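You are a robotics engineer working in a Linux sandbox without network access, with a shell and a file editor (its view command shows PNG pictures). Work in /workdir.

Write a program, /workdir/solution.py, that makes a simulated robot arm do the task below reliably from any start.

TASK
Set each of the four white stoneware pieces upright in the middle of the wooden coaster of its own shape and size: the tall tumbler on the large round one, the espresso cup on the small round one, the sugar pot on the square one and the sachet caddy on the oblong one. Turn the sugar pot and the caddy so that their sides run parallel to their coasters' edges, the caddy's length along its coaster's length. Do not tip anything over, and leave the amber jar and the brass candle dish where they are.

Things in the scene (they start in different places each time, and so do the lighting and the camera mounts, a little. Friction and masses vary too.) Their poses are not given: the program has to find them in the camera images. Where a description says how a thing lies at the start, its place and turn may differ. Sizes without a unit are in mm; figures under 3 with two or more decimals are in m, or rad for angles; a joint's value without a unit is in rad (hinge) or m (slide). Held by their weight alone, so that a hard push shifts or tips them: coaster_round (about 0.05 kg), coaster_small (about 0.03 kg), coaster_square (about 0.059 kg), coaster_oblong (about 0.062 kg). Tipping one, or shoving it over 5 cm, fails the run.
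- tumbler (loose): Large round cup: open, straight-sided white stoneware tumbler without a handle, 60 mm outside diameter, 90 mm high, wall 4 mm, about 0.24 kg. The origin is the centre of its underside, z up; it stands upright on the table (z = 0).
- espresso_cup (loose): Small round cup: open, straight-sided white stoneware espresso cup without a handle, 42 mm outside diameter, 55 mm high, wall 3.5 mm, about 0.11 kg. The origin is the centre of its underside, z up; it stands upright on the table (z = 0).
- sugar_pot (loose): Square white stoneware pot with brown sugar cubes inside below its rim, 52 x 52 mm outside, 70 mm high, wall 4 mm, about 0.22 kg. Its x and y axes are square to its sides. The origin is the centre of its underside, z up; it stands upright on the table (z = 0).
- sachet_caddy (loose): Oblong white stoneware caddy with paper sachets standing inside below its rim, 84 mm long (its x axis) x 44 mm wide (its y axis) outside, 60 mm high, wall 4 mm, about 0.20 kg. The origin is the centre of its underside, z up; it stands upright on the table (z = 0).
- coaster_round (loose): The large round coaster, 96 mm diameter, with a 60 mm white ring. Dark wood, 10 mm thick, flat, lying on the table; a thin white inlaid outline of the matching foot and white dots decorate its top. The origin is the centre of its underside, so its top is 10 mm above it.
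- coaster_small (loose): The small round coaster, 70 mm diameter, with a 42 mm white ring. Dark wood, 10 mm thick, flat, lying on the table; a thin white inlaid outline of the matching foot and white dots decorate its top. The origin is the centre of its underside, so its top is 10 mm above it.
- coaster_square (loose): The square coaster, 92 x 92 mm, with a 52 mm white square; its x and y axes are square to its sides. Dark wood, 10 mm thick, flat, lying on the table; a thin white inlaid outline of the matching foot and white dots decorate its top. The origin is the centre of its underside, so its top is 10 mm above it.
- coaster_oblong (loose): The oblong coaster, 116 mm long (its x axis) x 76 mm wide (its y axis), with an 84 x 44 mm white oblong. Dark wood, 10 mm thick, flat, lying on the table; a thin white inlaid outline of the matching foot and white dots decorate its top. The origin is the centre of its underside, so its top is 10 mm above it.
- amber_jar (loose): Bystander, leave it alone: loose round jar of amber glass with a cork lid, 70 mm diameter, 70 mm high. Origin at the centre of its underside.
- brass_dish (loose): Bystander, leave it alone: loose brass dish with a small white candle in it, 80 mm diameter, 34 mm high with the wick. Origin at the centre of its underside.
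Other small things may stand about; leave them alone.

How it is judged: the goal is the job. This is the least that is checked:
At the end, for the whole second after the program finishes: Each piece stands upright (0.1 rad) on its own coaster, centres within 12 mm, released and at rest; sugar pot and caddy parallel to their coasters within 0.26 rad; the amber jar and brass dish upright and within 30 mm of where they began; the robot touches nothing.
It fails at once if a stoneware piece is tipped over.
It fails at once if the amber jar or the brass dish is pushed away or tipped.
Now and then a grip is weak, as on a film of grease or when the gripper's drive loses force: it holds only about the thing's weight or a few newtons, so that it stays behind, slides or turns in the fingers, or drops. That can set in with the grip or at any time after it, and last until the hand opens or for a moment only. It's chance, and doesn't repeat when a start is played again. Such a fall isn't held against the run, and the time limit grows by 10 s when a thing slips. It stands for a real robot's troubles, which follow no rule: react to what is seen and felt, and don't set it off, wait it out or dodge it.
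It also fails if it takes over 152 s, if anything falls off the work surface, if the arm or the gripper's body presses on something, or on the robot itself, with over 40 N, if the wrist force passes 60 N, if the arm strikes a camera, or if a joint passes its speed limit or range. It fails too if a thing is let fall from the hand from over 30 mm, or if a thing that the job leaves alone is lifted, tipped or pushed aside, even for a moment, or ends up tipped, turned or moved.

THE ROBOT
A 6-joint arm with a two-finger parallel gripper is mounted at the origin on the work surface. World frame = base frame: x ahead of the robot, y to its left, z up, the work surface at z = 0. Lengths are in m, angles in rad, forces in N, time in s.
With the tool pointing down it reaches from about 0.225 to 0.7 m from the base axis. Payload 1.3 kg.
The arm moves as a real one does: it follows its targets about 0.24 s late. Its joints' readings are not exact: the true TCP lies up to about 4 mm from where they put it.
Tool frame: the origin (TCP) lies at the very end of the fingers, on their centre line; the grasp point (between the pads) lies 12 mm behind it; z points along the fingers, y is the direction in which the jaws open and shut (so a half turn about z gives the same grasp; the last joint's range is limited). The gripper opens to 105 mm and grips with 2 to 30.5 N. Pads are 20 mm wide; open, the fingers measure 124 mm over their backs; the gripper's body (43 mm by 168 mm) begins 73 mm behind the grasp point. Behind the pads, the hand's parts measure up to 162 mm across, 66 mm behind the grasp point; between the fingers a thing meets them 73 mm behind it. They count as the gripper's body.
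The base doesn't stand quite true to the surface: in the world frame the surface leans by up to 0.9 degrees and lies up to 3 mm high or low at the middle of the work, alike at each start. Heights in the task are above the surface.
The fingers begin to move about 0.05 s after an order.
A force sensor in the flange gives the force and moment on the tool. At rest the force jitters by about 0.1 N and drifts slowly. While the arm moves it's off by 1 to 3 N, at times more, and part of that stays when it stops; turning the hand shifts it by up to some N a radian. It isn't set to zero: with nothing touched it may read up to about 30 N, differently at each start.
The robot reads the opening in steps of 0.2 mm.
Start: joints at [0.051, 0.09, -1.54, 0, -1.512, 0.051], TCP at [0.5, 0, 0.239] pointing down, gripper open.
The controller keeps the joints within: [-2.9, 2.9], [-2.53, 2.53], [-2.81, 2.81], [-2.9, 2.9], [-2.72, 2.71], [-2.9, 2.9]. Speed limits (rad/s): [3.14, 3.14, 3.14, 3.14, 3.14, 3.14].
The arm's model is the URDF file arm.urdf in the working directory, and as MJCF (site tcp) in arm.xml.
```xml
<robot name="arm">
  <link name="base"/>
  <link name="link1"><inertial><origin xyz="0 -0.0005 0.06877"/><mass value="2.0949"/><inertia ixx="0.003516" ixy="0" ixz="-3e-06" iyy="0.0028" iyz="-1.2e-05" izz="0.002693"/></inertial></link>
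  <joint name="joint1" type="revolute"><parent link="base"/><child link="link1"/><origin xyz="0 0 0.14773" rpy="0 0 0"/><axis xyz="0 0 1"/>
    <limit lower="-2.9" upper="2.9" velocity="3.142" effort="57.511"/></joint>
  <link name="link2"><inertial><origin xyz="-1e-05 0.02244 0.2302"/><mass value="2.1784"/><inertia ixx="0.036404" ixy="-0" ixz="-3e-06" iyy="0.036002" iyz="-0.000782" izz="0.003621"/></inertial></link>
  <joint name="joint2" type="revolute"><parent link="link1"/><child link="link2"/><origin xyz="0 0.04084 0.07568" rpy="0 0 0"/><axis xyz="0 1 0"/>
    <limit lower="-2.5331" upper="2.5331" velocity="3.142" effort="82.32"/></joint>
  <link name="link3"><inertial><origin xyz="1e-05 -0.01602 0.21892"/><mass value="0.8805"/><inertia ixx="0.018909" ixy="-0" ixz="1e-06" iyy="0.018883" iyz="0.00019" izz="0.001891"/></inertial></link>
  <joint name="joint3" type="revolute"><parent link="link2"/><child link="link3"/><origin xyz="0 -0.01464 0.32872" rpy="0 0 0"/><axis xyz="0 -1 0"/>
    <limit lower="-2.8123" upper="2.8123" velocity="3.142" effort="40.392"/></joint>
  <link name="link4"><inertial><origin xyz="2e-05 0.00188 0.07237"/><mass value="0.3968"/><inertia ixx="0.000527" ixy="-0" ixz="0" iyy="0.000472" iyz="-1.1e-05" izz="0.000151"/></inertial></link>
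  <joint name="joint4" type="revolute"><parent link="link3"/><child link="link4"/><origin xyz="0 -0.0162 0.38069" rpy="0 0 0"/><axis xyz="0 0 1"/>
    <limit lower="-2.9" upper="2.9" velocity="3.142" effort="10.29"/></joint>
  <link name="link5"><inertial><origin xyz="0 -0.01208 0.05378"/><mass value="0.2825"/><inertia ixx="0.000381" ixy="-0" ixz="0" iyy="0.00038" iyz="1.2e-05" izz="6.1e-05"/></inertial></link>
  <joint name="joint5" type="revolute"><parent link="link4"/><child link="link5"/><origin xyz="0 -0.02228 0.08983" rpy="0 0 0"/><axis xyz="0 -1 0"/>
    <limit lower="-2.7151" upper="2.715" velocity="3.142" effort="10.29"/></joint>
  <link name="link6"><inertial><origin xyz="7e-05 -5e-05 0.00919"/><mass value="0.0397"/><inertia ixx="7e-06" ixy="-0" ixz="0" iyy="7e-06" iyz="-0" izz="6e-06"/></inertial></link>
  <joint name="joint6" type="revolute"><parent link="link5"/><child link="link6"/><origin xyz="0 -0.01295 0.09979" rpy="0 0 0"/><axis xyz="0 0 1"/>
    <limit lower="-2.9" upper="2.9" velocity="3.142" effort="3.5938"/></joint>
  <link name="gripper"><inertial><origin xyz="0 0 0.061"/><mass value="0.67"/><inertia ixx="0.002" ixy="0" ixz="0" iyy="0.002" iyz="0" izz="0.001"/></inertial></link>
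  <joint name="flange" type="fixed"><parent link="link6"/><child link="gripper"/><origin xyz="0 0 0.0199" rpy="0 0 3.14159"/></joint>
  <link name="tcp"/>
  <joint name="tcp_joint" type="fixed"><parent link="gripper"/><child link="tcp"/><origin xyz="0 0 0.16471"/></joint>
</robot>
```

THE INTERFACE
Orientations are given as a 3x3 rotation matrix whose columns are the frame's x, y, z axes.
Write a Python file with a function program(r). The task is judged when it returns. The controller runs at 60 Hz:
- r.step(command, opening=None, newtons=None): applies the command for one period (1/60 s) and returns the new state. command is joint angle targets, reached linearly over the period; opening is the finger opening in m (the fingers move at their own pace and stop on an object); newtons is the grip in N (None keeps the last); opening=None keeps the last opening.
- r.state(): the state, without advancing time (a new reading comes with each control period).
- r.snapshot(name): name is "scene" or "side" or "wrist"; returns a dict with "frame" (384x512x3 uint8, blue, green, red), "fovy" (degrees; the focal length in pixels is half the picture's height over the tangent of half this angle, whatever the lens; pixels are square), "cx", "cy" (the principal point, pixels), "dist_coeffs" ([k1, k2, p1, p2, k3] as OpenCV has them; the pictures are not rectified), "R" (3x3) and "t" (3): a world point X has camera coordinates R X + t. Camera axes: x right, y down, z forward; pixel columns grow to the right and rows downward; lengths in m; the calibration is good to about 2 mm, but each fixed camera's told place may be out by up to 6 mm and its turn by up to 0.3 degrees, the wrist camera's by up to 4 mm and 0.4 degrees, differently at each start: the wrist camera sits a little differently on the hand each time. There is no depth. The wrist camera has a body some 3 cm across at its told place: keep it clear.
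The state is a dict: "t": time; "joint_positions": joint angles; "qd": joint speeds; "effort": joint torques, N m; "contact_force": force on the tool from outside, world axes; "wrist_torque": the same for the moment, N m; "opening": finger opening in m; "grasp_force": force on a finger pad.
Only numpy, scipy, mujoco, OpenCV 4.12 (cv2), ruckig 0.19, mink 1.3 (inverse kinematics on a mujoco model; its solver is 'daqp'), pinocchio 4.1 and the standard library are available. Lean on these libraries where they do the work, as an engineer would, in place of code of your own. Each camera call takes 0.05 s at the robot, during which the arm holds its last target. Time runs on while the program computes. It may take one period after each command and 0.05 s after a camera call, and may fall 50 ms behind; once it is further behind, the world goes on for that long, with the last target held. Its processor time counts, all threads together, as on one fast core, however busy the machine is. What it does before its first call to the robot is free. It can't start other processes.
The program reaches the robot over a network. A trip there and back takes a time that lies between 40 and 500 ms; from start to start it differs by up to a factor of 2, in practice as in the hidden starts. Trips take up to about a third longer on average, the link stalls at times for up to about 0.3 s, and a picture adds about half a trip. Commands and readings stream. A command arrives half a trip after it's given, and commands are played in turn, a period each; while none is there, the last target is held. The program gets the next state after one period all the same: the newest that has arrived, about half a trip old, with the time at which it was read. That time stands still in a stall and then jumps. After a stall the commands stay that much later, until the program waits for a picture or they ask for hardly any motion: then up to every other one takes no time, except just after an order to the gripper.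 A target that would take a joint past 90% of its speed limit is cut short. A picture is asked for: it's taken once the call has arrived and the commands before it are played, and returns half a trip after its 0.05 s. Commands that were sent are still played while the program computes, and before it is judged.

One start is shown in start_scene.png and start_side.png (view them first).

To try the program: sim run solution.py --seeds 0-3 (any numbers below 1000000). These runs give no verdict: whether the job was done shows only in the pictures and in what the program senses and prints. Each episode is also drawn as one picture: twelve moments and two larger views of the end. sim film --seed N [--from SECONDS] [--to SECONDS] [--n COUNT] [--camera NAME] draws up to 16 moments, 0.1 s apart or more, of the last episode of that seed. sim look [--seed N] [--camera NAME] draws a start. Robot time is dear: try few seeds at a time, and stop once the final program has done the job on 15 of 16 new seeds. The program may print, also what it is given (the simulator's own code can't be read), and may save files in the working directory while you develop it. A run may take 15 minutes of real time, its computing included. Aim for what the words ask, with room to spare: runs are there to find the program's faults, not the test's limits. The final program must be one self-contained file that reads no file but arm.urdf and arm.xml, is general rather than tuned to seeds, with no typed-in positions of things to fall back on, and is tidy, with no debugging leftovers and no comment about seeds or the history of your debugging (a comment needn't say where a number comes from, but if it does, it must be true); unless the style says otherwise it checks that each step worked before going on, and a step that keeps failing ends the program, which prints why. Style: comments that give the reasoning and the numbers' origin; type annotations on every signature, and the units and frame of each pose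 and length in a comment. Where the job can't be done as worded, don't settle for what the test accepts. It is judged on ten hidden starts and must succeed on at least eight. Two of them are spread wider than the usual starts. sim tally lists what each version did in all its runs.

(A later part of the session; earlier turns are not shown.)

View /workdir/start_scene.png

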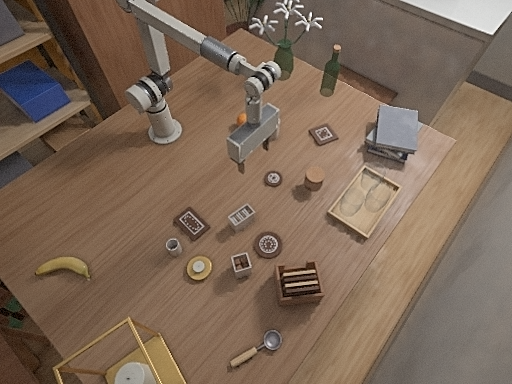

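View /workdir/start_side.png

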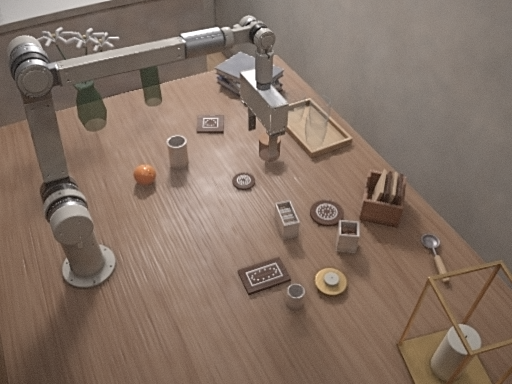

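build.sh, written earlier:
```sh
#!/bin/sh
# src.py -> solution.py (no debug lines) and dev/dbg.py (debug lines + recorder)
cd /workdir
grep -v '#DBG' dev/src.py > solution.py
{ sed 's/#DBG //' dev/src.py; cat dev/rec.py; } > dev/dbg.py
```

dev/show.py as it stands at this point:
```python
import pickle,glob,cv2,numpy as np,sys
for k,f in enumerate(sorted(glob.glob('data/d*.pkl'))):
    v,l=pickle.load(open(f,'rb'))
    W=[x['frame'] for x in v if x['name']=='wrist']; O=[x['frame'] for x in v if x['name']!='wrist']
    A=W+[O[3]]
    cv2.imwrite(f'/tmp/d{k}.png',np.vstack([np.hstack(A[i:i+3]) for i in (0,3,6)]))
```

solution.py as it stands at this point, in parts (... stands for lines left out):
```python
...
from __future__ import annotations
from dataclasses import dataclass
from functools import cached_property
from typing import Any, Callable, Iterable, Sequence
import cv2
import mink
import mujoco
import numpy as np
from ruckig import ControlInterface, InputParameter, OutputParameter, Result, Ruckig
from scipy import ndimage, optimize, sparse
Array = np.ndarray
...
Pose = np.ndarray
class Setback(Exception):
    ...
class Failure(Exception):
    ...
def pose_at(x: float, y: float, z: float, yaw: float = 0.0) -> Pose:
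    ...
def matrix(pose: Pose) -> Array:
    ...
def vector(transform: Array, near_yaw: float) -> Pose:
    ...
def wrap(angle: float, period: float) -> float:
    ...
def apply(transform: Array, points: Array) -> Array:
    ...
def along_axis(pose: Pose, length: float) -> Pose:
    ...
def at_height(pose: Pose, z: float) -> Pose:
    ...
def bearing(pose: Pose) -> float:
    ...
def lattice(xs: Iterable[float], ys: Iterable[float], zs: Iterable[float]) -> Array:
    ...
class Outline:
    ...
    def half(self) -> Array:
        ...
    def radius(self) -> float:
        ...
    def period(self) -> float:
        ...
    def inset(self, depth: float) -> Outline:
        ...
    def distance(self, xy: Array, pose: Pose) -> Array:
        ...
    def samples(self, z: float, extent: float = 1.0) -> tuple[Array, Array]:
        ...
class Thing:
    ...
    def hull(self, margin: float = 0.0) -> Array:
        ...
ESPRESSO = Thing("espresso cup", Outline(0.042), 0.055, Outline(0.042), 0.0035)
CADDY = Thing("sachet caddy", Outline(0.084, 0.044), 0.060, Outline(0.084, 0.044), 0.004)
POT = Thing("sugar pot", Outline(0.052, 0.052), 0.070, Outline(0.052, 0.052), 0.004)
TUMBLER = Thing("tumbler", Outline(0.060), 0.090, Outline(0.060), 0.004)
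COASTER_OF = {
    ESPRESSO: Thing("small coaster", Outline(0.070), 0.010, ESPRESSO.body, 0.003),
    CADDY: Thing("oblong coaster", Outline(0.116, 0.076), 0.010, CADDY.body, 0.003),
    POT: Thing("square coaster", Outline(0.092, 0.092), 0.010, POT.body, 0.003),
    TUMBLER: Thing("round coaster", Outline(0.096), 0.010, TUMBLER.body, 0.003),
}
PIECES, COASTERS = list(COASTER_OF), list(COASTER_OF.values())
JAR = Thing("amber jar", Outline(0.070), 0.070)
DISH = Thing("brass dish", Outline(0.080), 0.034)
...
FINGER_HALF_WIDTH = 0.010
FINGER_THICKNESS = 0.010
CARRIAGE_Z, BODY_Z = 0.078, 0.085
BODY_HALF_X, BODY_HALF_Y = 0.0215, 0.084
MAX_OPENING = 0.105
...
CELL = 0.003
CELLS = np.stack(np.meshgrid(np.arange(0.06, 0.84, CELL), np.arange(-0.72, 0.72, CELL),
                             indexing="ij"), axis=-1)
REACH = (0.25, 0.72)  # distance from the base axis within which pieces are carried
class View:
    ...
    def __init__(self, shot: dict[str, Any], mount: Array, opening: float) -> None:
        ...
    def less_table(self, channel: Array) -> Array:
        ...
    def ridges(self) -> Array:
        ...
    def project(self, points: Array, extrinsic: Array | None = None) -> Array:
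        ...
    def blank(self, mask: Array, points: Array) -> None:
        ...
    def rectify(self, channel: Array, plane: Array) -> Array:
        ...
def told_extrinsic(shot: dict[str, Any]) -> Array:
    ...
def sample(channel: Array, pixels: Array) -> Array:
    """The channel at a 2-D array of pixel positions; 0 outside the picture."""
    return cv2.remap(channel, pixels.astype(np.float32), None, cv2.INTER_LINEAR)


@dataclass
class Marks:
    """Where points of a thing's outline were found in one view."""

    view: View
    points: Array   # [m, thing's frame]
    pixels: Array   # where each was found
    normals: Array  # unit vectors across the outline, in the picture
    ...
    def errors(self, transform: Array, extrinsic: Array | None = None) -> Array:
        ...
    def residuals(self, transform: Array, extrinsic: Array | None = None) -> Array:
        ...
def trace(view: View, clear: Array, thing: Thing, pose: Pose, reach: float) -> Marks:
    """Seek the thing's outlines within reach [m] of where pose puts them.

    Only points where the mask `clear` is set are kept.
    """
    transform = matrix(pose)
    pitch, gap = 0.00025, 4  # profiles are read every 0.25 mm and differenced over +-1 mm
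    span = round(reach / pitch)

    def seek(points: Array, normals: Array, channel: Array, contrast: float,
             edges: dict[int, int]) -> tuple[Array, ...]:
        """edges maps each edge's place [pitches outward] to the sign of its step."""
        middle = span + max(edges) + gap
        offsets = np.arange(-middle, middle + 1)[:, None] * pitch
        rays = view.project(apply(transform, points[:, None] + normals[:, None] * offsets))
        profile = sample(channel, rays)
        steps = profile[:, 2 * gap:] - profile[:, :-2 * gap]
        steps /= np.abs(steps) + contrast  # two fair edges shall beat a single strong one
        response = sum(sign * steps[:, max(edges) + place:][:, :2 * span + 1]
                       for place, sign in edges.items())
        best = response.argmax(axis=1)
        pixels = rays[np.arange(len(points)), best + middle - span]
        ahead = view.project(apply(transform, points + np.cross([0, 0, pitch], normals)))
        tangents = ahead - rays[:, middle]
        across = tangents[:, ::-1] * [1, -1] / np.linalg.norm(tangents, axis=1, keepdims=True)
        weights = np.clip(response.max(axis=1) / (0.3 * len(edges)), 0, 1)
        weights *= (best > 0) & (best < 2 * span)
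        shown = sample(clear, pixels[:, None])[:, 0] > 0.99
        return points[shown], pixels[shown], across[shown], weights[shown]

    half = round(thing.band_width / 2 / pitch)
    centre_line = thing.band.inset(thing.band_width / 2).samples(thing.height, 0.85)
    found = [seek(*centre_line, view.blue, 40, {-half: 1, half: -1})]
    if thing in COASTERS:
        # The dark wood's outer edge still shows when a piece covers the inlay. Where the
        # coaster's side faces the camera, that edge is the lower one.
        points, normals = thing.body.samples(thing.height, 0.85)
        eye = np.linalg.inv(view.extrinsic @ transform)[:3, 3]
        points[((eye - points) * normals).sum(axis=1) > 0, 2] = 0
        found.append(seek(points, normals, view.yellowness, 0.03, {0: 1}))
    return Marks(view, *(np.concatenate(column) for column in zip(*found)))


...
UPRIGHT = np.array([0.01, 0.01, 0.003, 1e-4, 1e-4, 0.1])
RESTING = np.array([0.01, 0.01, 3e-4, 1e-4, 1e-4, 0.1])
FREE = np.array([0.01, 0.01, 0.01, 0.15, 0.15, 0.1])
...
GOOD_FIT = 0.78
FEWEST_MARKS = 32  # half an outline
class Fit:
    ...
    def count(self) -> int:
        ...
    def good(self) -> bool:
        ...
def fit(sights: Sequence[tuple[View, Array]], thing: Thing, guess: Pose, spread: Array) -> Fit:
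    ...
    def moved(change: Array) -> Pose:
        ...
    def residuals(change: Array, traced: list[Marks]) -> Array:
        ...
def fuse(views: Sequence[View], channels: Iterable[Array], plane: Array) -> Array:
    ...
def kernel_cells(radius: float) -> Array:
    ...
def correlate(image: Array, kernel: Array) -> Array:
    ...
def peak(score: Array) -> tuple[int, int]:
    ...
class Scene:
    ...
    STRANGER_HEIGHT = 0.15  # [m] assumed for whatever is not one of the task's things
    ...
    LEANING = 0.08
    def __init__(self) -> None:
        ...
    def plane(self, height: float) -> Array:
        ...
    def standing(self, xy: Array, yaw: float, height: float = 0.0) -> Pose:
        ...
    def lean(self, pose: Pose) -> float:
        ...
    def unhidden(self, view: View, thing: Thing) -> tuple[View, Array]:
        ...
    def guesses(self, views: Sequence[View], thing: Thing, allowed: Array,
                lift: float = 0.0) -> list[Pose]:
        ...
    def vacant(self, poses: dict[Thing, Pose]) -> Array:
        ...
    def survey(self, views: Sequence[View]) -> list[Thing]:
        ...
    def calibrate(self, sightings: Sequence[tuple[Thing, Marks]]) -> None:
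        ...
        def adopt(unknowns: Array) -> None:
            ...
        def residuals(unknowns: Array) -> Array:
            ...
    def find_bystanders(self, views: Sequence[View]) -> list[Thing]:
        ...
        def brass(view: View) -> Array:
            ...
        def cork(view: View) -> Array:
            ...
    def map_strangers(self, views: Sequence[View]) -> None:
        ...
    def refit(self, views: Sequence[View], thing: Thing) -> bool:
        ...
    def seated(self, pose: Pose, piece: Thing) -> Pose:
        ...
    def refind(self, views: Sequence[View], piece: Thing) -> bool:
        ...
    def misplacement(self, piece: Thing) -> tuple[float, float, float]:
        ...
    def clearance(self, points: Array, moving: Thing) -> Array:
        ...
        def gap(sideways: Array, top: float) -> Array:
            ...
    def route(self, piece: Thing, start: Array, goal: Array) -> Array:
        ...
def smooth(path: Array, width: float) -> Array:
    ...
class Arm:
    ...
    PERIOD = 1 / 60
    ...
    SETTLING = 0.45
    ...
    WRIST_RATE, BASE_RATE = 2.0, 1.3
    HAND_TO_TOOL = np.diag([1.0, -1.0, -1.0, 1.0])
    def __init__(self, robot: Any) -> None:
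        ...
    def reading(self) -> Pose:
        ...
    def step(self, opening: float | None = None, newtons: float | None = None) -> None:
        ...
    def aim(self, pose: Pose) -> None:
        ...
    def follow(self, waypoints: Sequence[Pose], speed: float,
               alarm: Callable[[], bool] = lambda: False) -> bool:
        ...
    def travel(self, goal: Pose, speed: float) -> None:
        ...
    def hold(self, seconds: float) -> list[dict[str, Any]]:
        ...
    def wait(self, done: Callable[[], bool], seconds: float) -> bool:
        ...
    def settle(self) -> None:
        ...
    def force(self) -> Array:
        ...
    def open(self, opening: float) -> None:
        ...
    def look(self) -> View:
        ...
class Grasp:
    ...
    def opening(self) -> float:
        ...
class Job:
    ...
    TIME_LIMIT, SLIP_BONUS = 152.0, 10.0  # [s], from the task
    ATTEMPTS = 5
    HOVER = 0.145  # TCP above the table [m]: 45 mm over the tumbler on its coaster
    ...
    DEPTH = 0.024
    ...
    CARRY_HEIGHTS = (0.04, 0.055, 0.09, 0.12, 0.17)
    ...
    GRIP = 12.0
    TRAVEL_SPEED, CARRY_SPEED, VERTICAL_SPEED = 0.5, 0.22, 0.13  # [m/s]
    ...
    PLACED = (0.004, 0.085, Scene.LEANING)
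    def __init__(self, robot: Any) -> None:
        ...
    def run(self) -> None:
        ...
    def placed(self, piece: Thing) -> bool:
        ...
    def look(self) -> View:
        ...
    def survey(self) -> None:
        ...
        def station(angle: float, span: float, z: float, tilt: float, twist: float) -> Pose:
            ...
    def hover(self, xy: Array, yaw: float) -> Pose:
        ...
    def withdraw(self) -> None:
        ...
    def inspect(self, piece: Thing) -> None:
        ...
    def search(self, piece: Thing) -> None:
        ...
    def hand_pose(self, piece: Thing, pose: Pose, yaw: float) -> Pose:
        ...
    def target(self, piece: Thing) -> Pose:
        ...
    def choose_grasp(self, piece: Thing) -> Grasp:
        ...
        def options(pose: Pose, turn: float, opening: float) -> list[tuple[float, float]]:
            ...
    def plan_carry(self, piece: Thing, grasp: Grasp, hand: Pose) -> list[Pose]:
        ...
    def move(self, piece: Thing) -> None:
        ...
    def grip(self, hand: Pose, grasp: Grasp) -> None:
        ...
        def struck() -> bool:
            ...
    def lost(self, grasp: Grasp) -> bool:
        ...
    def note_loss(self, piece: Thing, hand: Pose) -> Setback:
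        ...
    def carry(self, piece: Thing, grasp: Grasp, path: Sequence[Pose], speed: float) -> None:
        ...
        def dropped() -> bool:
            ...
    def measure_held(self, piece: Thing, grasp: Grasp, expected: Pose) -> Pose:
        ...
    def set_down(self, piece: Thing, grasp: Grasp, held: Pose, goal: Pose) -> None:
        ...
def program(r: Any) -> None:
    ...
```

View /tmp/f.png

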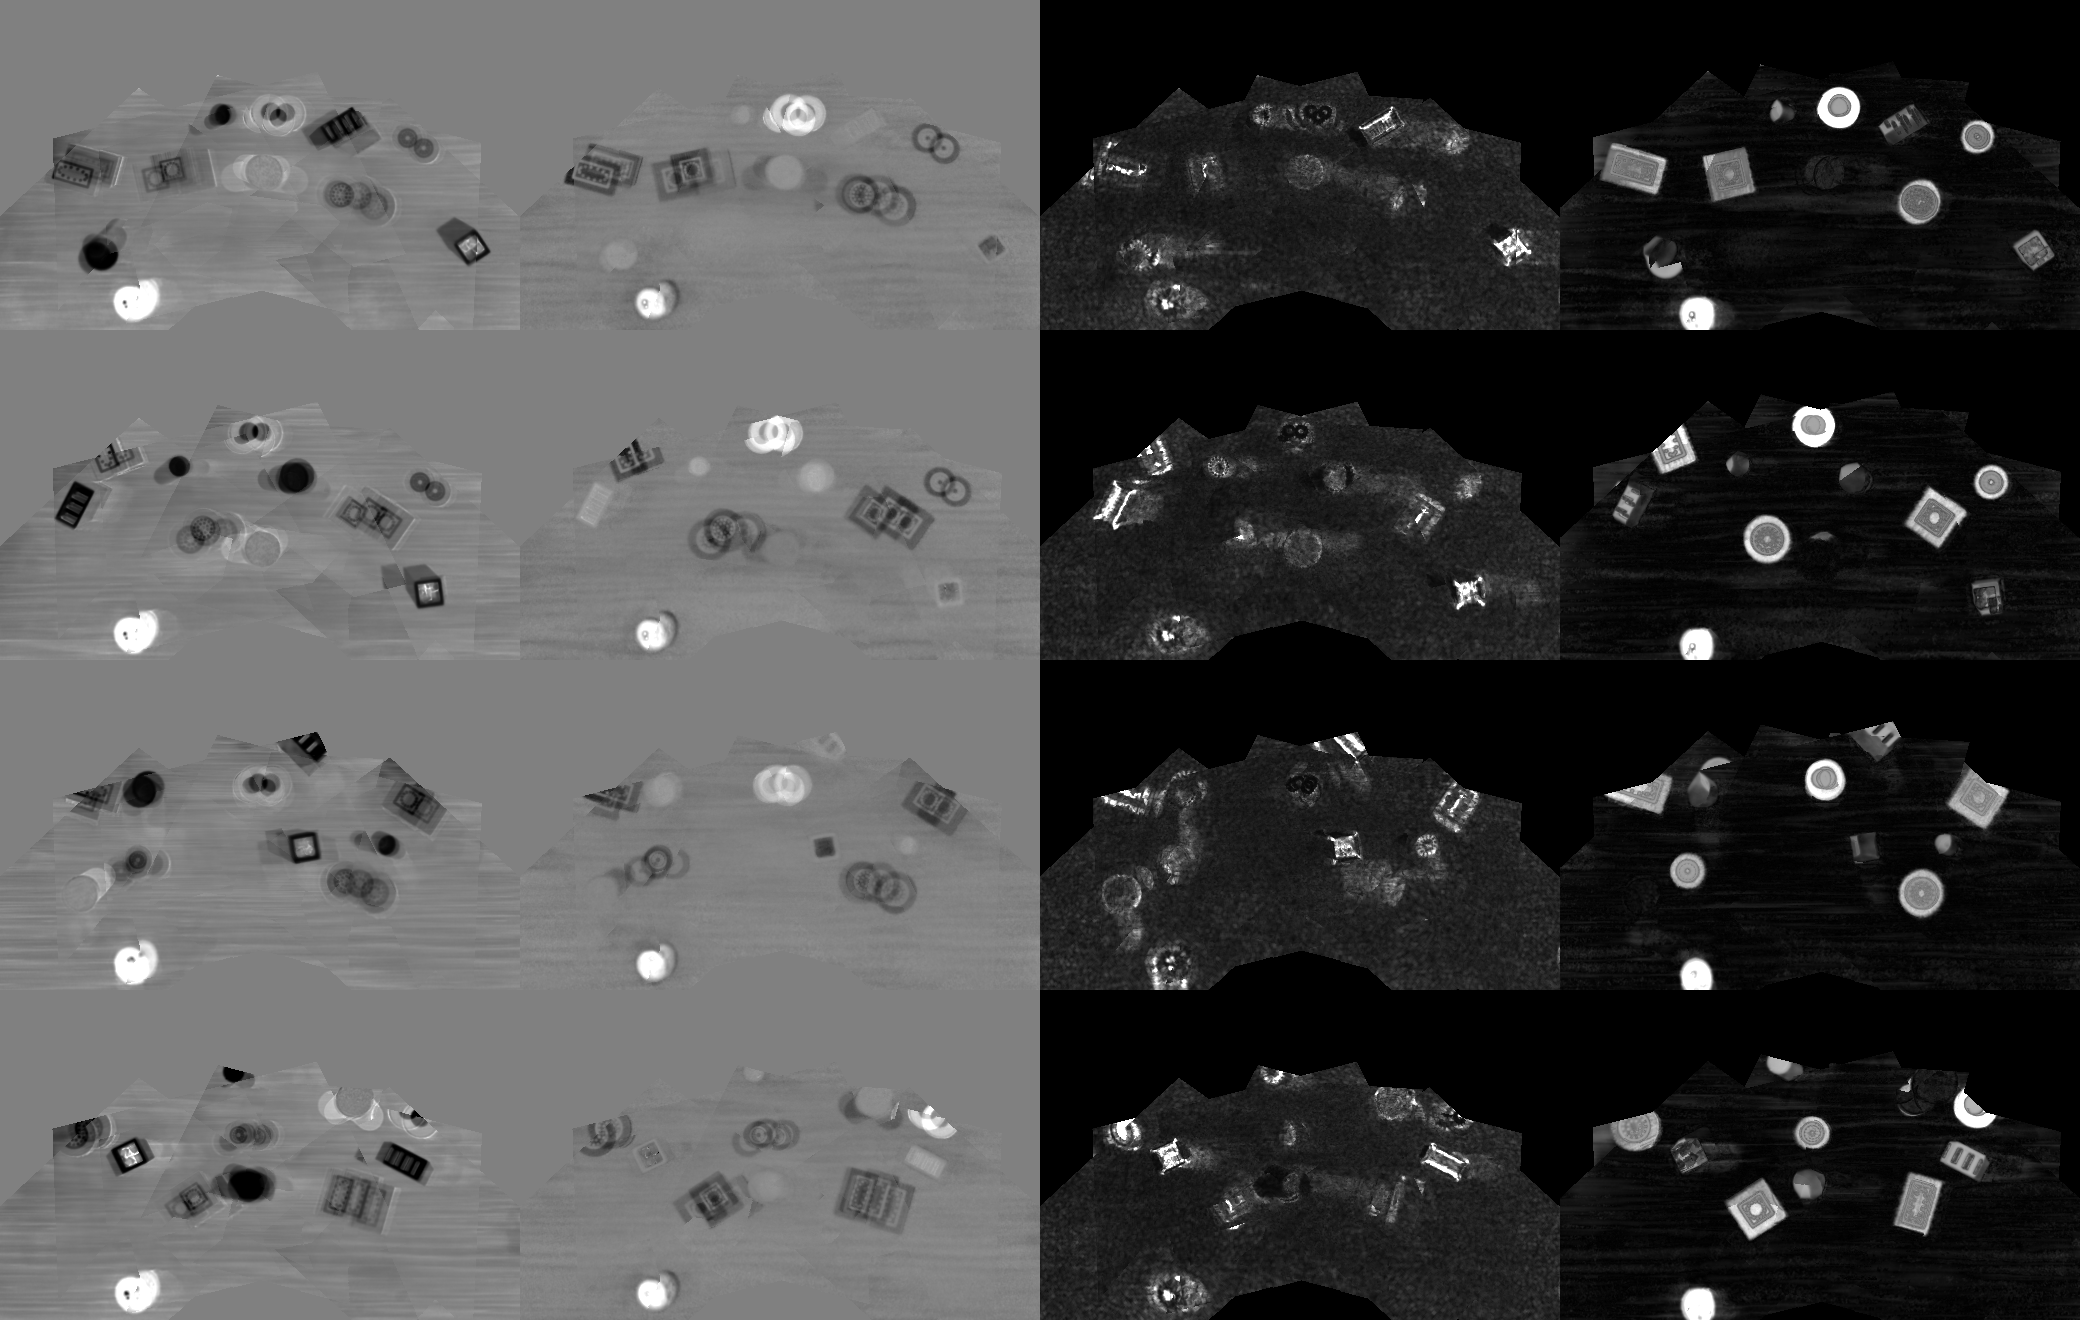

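```bash
cd /workdir; cat > dev/t5.py <<'E'
import sys,pickle,glob,time; sys.path.insert(0,'dev')
import dbg
from dbg import *
np.set_printoptions(precision=3,suppress=True,linewidth=170)
M=np.eye(4); M[:3,:3]=[[0.001,-0.9588,-0.2841],[1,0.0008,0.0008],[-0.0006,-0.2841,0.9588]]; M[:3,3]=[0.0754,0.0191,-0.146]; M=np.linalg.inv(M)@Arm.HAND_TO_TOOL
for k,f in enumerate(sorted(glob.glob('data/*.pkl'))[2:]):
    v,l=pickle.load(open(f,'rb')); V=[View(x,M,0.105) for x in v if x['name']=='wrist'][:8]
    S=Scene()
    for th in COASTERS[1:]:
        g=S.guesses(V,th,S.vacant({}))[0]
        for x in V:
            r=fit([(x,x.clear)],th,g,UPRIGHT); m=r.marks[0]
            if r.count<128: continue
            e=m.errors(matrix(r.pose)); lo=m.points[64:,2]==0
            print(k,th.name[:6],round(r.quality,2),'w',m.weights[:64].mean().round(2),m.weights[64:].mean().round(2),'e band',np.median(e[:64]).round(2),e[:64].std().round(2),'edge lo/hi',np.array([np.median(e[64:][lo]) if lo.any() else 0,np.median(e[64:][~lo]),e[64:].std()]))
E
python dev/t5.py
```

```text
0 round  0.81 w 1.0 0.88 e band 0.18 0.13 edge lo/hi [-0.323 -0.466  0.721]
0 round  0.69 w 1.0 0.61 e band 0.11 0.15 edge lo/hi [-0.957 -0.76   0.67 ]
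1 oblong 0.87 w 1.0 0.92 e band 0.03 0.12 edge lo/hi [-0.152  0.021  0.635]
1 oblong 0.76 w 1.0 0.84 e band 0.08 0.26 edge lo/hi [-0.594 -0.071  0.875]
1 oblong 0.83 w 1.0 0.89 e band 0.01 0.18 edge lo/hi [-0.907 -0.176  0.57 ]
1 oblong 0.83 w 1.0 0.97 e band 0.01 0.32 edge lo/hi [-0.714 -0.009  0.699]
1 oblong 0.62 w 0.96 0.5 e band 0.12 0.53 edge lo/hi [-0.649  0.267  1.356]
1 square 0.82 w 1.0 0.97 e band 0.02 0.28 edge lo/hi [ 0.498 -0.267  0.699]
1 square 0.79 w 1.0 1.0 e band 0.13 0.29 edge lo/hi [ 0.653 -0.349  0.973]
2 oblong 0.8 w 1.0 0.9 e band 0.26 0.26 edge lo/hi [ 0.182 -0.27   0.708]
2 oblong 0.75 w 1.0 0.78 e band 0.2 0.17 edge lo/hi [-0.224  0.835  0.875]
2 oblong 0.75 w 1.0 0.86 e band 0.03 0.26 edge lo/hi [-0.231  0.532  1.113]
2 square 0.74 w 1.0 0.77 e band 0.35 0.2 edge lo/hi [-0.113  0.027  0.883]
2 square 0.7 w 1.0 0.69 e band 0.21 0.17 edge lo/hi [0.675 0.405 0.948]
2 square 0.79 w 1.0 0.86 e band 0.16 0.17 edge lo/hi [-0.306  0.517  0.801]
2 round  0.81 w 1.0 0.93 e band 0.19 0.2 edge lo/hi [ 0.678 -0.034  0.933]
2 round  0.73 w 1.0 0.79 e band 0.22 0.24 edge lo/hi [ 0.402 -0.003  0.861]
2 round  0.8 w 1.0 0.86 e band 0.15 0.14 edge lo/hi [-0.062  0.365  0.783]
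2 round  0.73 w 1.0 0.81 e band 0.23 0.18 edge lo/hi [0.    0.335 1.157]
2 round  0.76 w 1.0 0.86 e band 0.2 0.15 edge lo/hi [0.    0.276 0.945]
3 oblong 0.75 w 1.0 0.83 e band 0.24 0.21 edge lo/hi [-0.29  -0.503  0.848]
3 oblong 0.78 w 1.0 0.86 e band 0.12 0.2 edge lo/hi [0.    0.125 0.84 ]
3 oblong 0.81 w 1.0 0.86 e band 0.16 0.13 edge lo/hi [-0.55  -0.439  0.654]
3 square 0.81 w 1.0 0.84 e band 0.14 0.15 edge lo/hi [ 0.207 -0.265  0.778]
3 square 0.83 w 1.0 0.86 e band 0.11 0.11 edge lo/hi [-0.281 -0.274  0.718]
3 round  0.81 w 1.0 0.86 e band 0.23 0.21 edge lo/hi [ 0.293 -0.228  0.711]
3 round  0.78 w 1.0 0.89 e band 0.22 0.26 edge lo/hi [-0.136  0.07   0.772]
4 oblong 0.8 w 1.0 0.9 e band 0.2 0.16 edge lo/hi [-0.002 -0.566  0.704]
4 oblong 0.75 w 1.0 0.78 e band 0.16 0.21 edge lo/hi [-0.078 -0.352  0.938]
4 oblong 0.82 w 1.0 0.84 e band 0.1 0.14 edge lo/hi [-0.268 -0.169  0.759]
4 square 0.73 w 1.0 0.72 e band 0.17 0.15 edge lo/hi [ 0.    -0.258  1.336]
4 square 0.71 w 1.0 0.72 e band 0.14 0.22 edge lo/hi [ 1.105 -0.295  0.973]
4 square 0.72 w 1.0 0.64 e band 0.14 0.13 edge lo/hi [-0.799 -0.044  0.89 ]
4 square 0.77 w 1.0 0.83 e band 0.1 0.18 edge lo/hi [ 0.    -0.144  1.095]
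4 square 0.77 w 1.0 0.78 e band 0.12 0.16 edge lo/hi [ 0.444 -0.417  0.957]
4 round  0.73 w 1.0 0.73 e band 0.15 0.19 edge lo/hi [-1.049  0.336  0.927]
5 oblong 0.83 w 1.0 0.89 e band 0.02 0.19 edge lo/hi [0.259 0.129 0.725]
5 oblong 0.92 w 1.0 1.0 e band 0.08 0.16 edge lo/hi [-0.019  0.179  0.466]
5 square 0.77 w 1.0 0.89 e band 0.2 0.17 edge lo/hi [-0.664 -0.278  0.816]
5 square 0.82 w 1.0 0.94 e band 0.01 0.22 edge lo/hi [0.245 0.165 0.726]
5 square 0.84 w 1.0 0.95 e band 0.19 0.16 edge lo/hi [-0.508  0.076  0.661]
5 square 0.86 w 1.0 1.0 e band 0.01 0.19 edge lo/hi [0.195 0.229 0.707]
5 square 0.82 w 1.0 0.97 e band 0.22 0.2 edge lo/hi [-0.248  0.078  0.791]
5 round  0.81 w 1.0 0.98 e band 0.21 0.17 edge lo/hi [-0.632 -0.206  0.729]
5 round  0.89 w 1.0 0.98 e band 0.03 0.23 edge lo/hi [0.508 0.    0.531]
5 round  0.79 w 1.0 0.92 e band 0.15 0.16 edge lo/hi [-0.774 -0.322  0.646]
```

```bash
cd /workdir; python - <<'E'
s=open('dev/src.py').read()
s=s.replace('''    pitch, gap = 0.00025, 4  # profiles are read every 0.25 mm and differenced over +-1 mm
''','''    pitch = 0.00025  # [m] between the points of a profile across the outline
''')
s=s.replace('''contrast: float,
             edges: dict[int, int]) -> tuple[Array, ...]:
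        """edges maps each edge's place [pitches outward] to the sign of its step."""
''','''contrast: float, blur: int,
             edges: dict[int, int]) -> tuple[Array, ...]:
        """edges maps each edge's place [pitches outward] to the sign of its step.

        blur is how many times less sharp than brightness the channel is.
        """
        gap = 4 * blur
''')
s=s.replace("return points[shown], pixels[shown], across[shown], weights[shown]","return points[shown], pixels[shown], across[shown] / blur, weights[shown]")
s=s.replace("view.blue, 40, {-half","view.blue, 40, 1, {-half").replace("view.yellowness, 0.03, {0: 1}","view.yellowness, 0.04, 3, {0: 1}")
s=s.replace("normals: Array  # unit vectors across the outline, in the picture","normals: Array  # across the outline in the picture; shorter than 1 where it is blurred")
open('dev/src.py','w').write(s)
E
sh dev/build.sh; python dev/t5.py | awk '{print $3}' | sort | head -8 | xargs; python dev/t4.py 'data/d*.pkl'; python -m cProfile -s cumtime dev/t4.py 'data/d*.pkl' | grep -E 'dbg.py|filter2D|warp' | head -24
```

View /tmp/f.png

```text
0.7 0.81 0.82 0.84 0.84 0.84 0.85 0.86
brass dish [ 0.327 -0.246] 0.3969622194832038 0.22139332067043652
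amber jar [0.48  0.183] 0.5348816338887032 0.1745547639291418
data/d5917424.pkl [] 0.17 6.98
[ 4.4972  1.4656 -0.882   1.0293 -4.1536 -1.0659] [ 0.      0.      0.6648  7.923  -6.1561  0.    ]
espresso cup [0.     0.1054 0.2608] height 0.04 len 0.38 0.05 0.15
sachet caddy [0.     0.0842 0.1196] height 0.04 len 0.26 0.01 0.1
sugar pot [ 0.      0.6347 -0.2703] height 0.04 len 0.15 0.01 0.12
tumbler [ 0.     -0.1784 -0.0023] height 0.04 len 0.17 0.05 0.13
brass dish [0.684 0.027] 0.45880690238780253 0.2810347324453347
amber jar [0.639 0.186] 0.49538327096861257 0.2266040213694569
data/d5920035.pkl [] 0.22 5.81
[ 0.8218  0.6963  0.6478 -0.6597  1.4196 -2.3286] [ 0.      0.      1.705   8.4749 -4.3322  0.    ]
espresso cup [0.     0.3944 0.5193] height 0.04 len 0.19 0.05 0.11
sachet caddy [ 0.     -1.3475 -0.8954] height 0.04 len 0.16 0.01 0.1
sugar pot [ 0.     -0.3757 -0.3775] height 0.04 len 0.33 0.01 0.1
tumbler [0.     0.1474 0.2594] height 0.04 len 0.39 0.04 0.1
brass dish [ 0.423 -0.177] 0.46275725905498555 0.3133873808363035
amber jar [ 0.645 -0.129] 0.5506196539900007 0.21491089306593134
data/d5920215.pkl [] 0.14 6.09
[ 4.3491 -2.1923  2.6865  3.7528 -3.0814  4.0794] [ 0.      0.      3.0048  7.5759 -1.9455  0.    ]
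espresso cup [ 0.     -0.1485  0.0044] height 0.04 len 0.45 0.05 0.13
sachet caddy [ 0.      0.2108 -0.5247] height 0.04 len 0.59 0.01 0.08
sugar pot [ 0.     -0.3454 -0.747 ] height 0.04 len 0.36 0.0 0.06
tumbler [ 0.     -0.6018 -0.5206] height 0.04 len 0.51 0.02 0.07
brass dish [0.564 0.345] 0.440357497316104 0.4075026713241485
amber jar [0.405 0.354] 0.5084899941406438 0.2544394177604476
data/d5921177.pkl [] 0.14 7.53
[ 1.4626  2.0231  1.2632  2.316  -0.0171  5.0965] [ 0.      0.      0.7903  8.1753 -5.7482  0.    ]
espresso cup [ 0.     -0.1277  0.0047] height 0.04 len 0.16 0.05 0.11
sachet caddy [ 0.      1.1889 -0.399 ] height 0.04 len 0.15 0.01 0.12
sugar pot [ 0.     -0.9354 -0.4152] height 0.04 len 0.15 0.01 0.13
tumbler [ 0.     -0.5223 -0.5173] height 0.04 len 0.23 0.04 0.12
        4    0.011    0.003   29.229    7.307 dbg.py:482(survey)
        4    0.000    0.000    9.680    2.420 dbg.py:507(calibrate)
     1286    0.545    0.000    9.415    0.007 dbg.py:522(residuals)
       32    0.286    0.009    7.905    0.247 dbg.py:455(guesses)
      328    0.006    0.000    5.473    0.017 dbg.py:409(correlate)
      328    5.463    0.017    5.463    0.017 {filter2D}
      143    0.031    0.000    5.314    0.037 dbg.py:370(fit)
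    54736    1.184    0.000    5.254    0.000 dbg.py:289(residuals)
    54879    0.523    0.000    4.083    0.000 dbg.py:284(errors)
     3991    1.481    0.000    4.011    0.001 dbg.py:123(distance)
    56338    1.908    0.000    3.937    0.000 dbg.py:46(matrix)
     1290    0.189    0.000    3.752    0.003 dbg.py:515(adopt)
    10949    0.096    0.000    3.281    0.000 dbg.py:438(standing)
     9726    0.136    0.000    3.217    0.000 dbg.py:377(residuals)
        4    0.363    0.091    3.105    0.776 dbg.py:532(find_bystanders)
       40    0.032    0.001    2.965    0.074 dbg.py:475(vacant)
    21893    0.282    0.000    2.928    0.000 dbg.py:75(along_axis)
      693    0.080    0.000    2.560    0.004 dbg.py:295(trace)
       52    0.018    0.000    2.472    0.048 dbg.py:397(fuse)
    57497    1.536    0.000    2.450    0.000 dbg.py:245(project)
   127038    2.270    0.000    2.270    0.000 dbg.py:70(apply)
      992    0.110    0.000    2.176    0.002 dbg.py:255(rectify)
    11033    0.034    0.000    2.110    0.000 dbg.py:434(plane)
      992    2.042    0.002    2.042    0.002 {warpPerspective}
```

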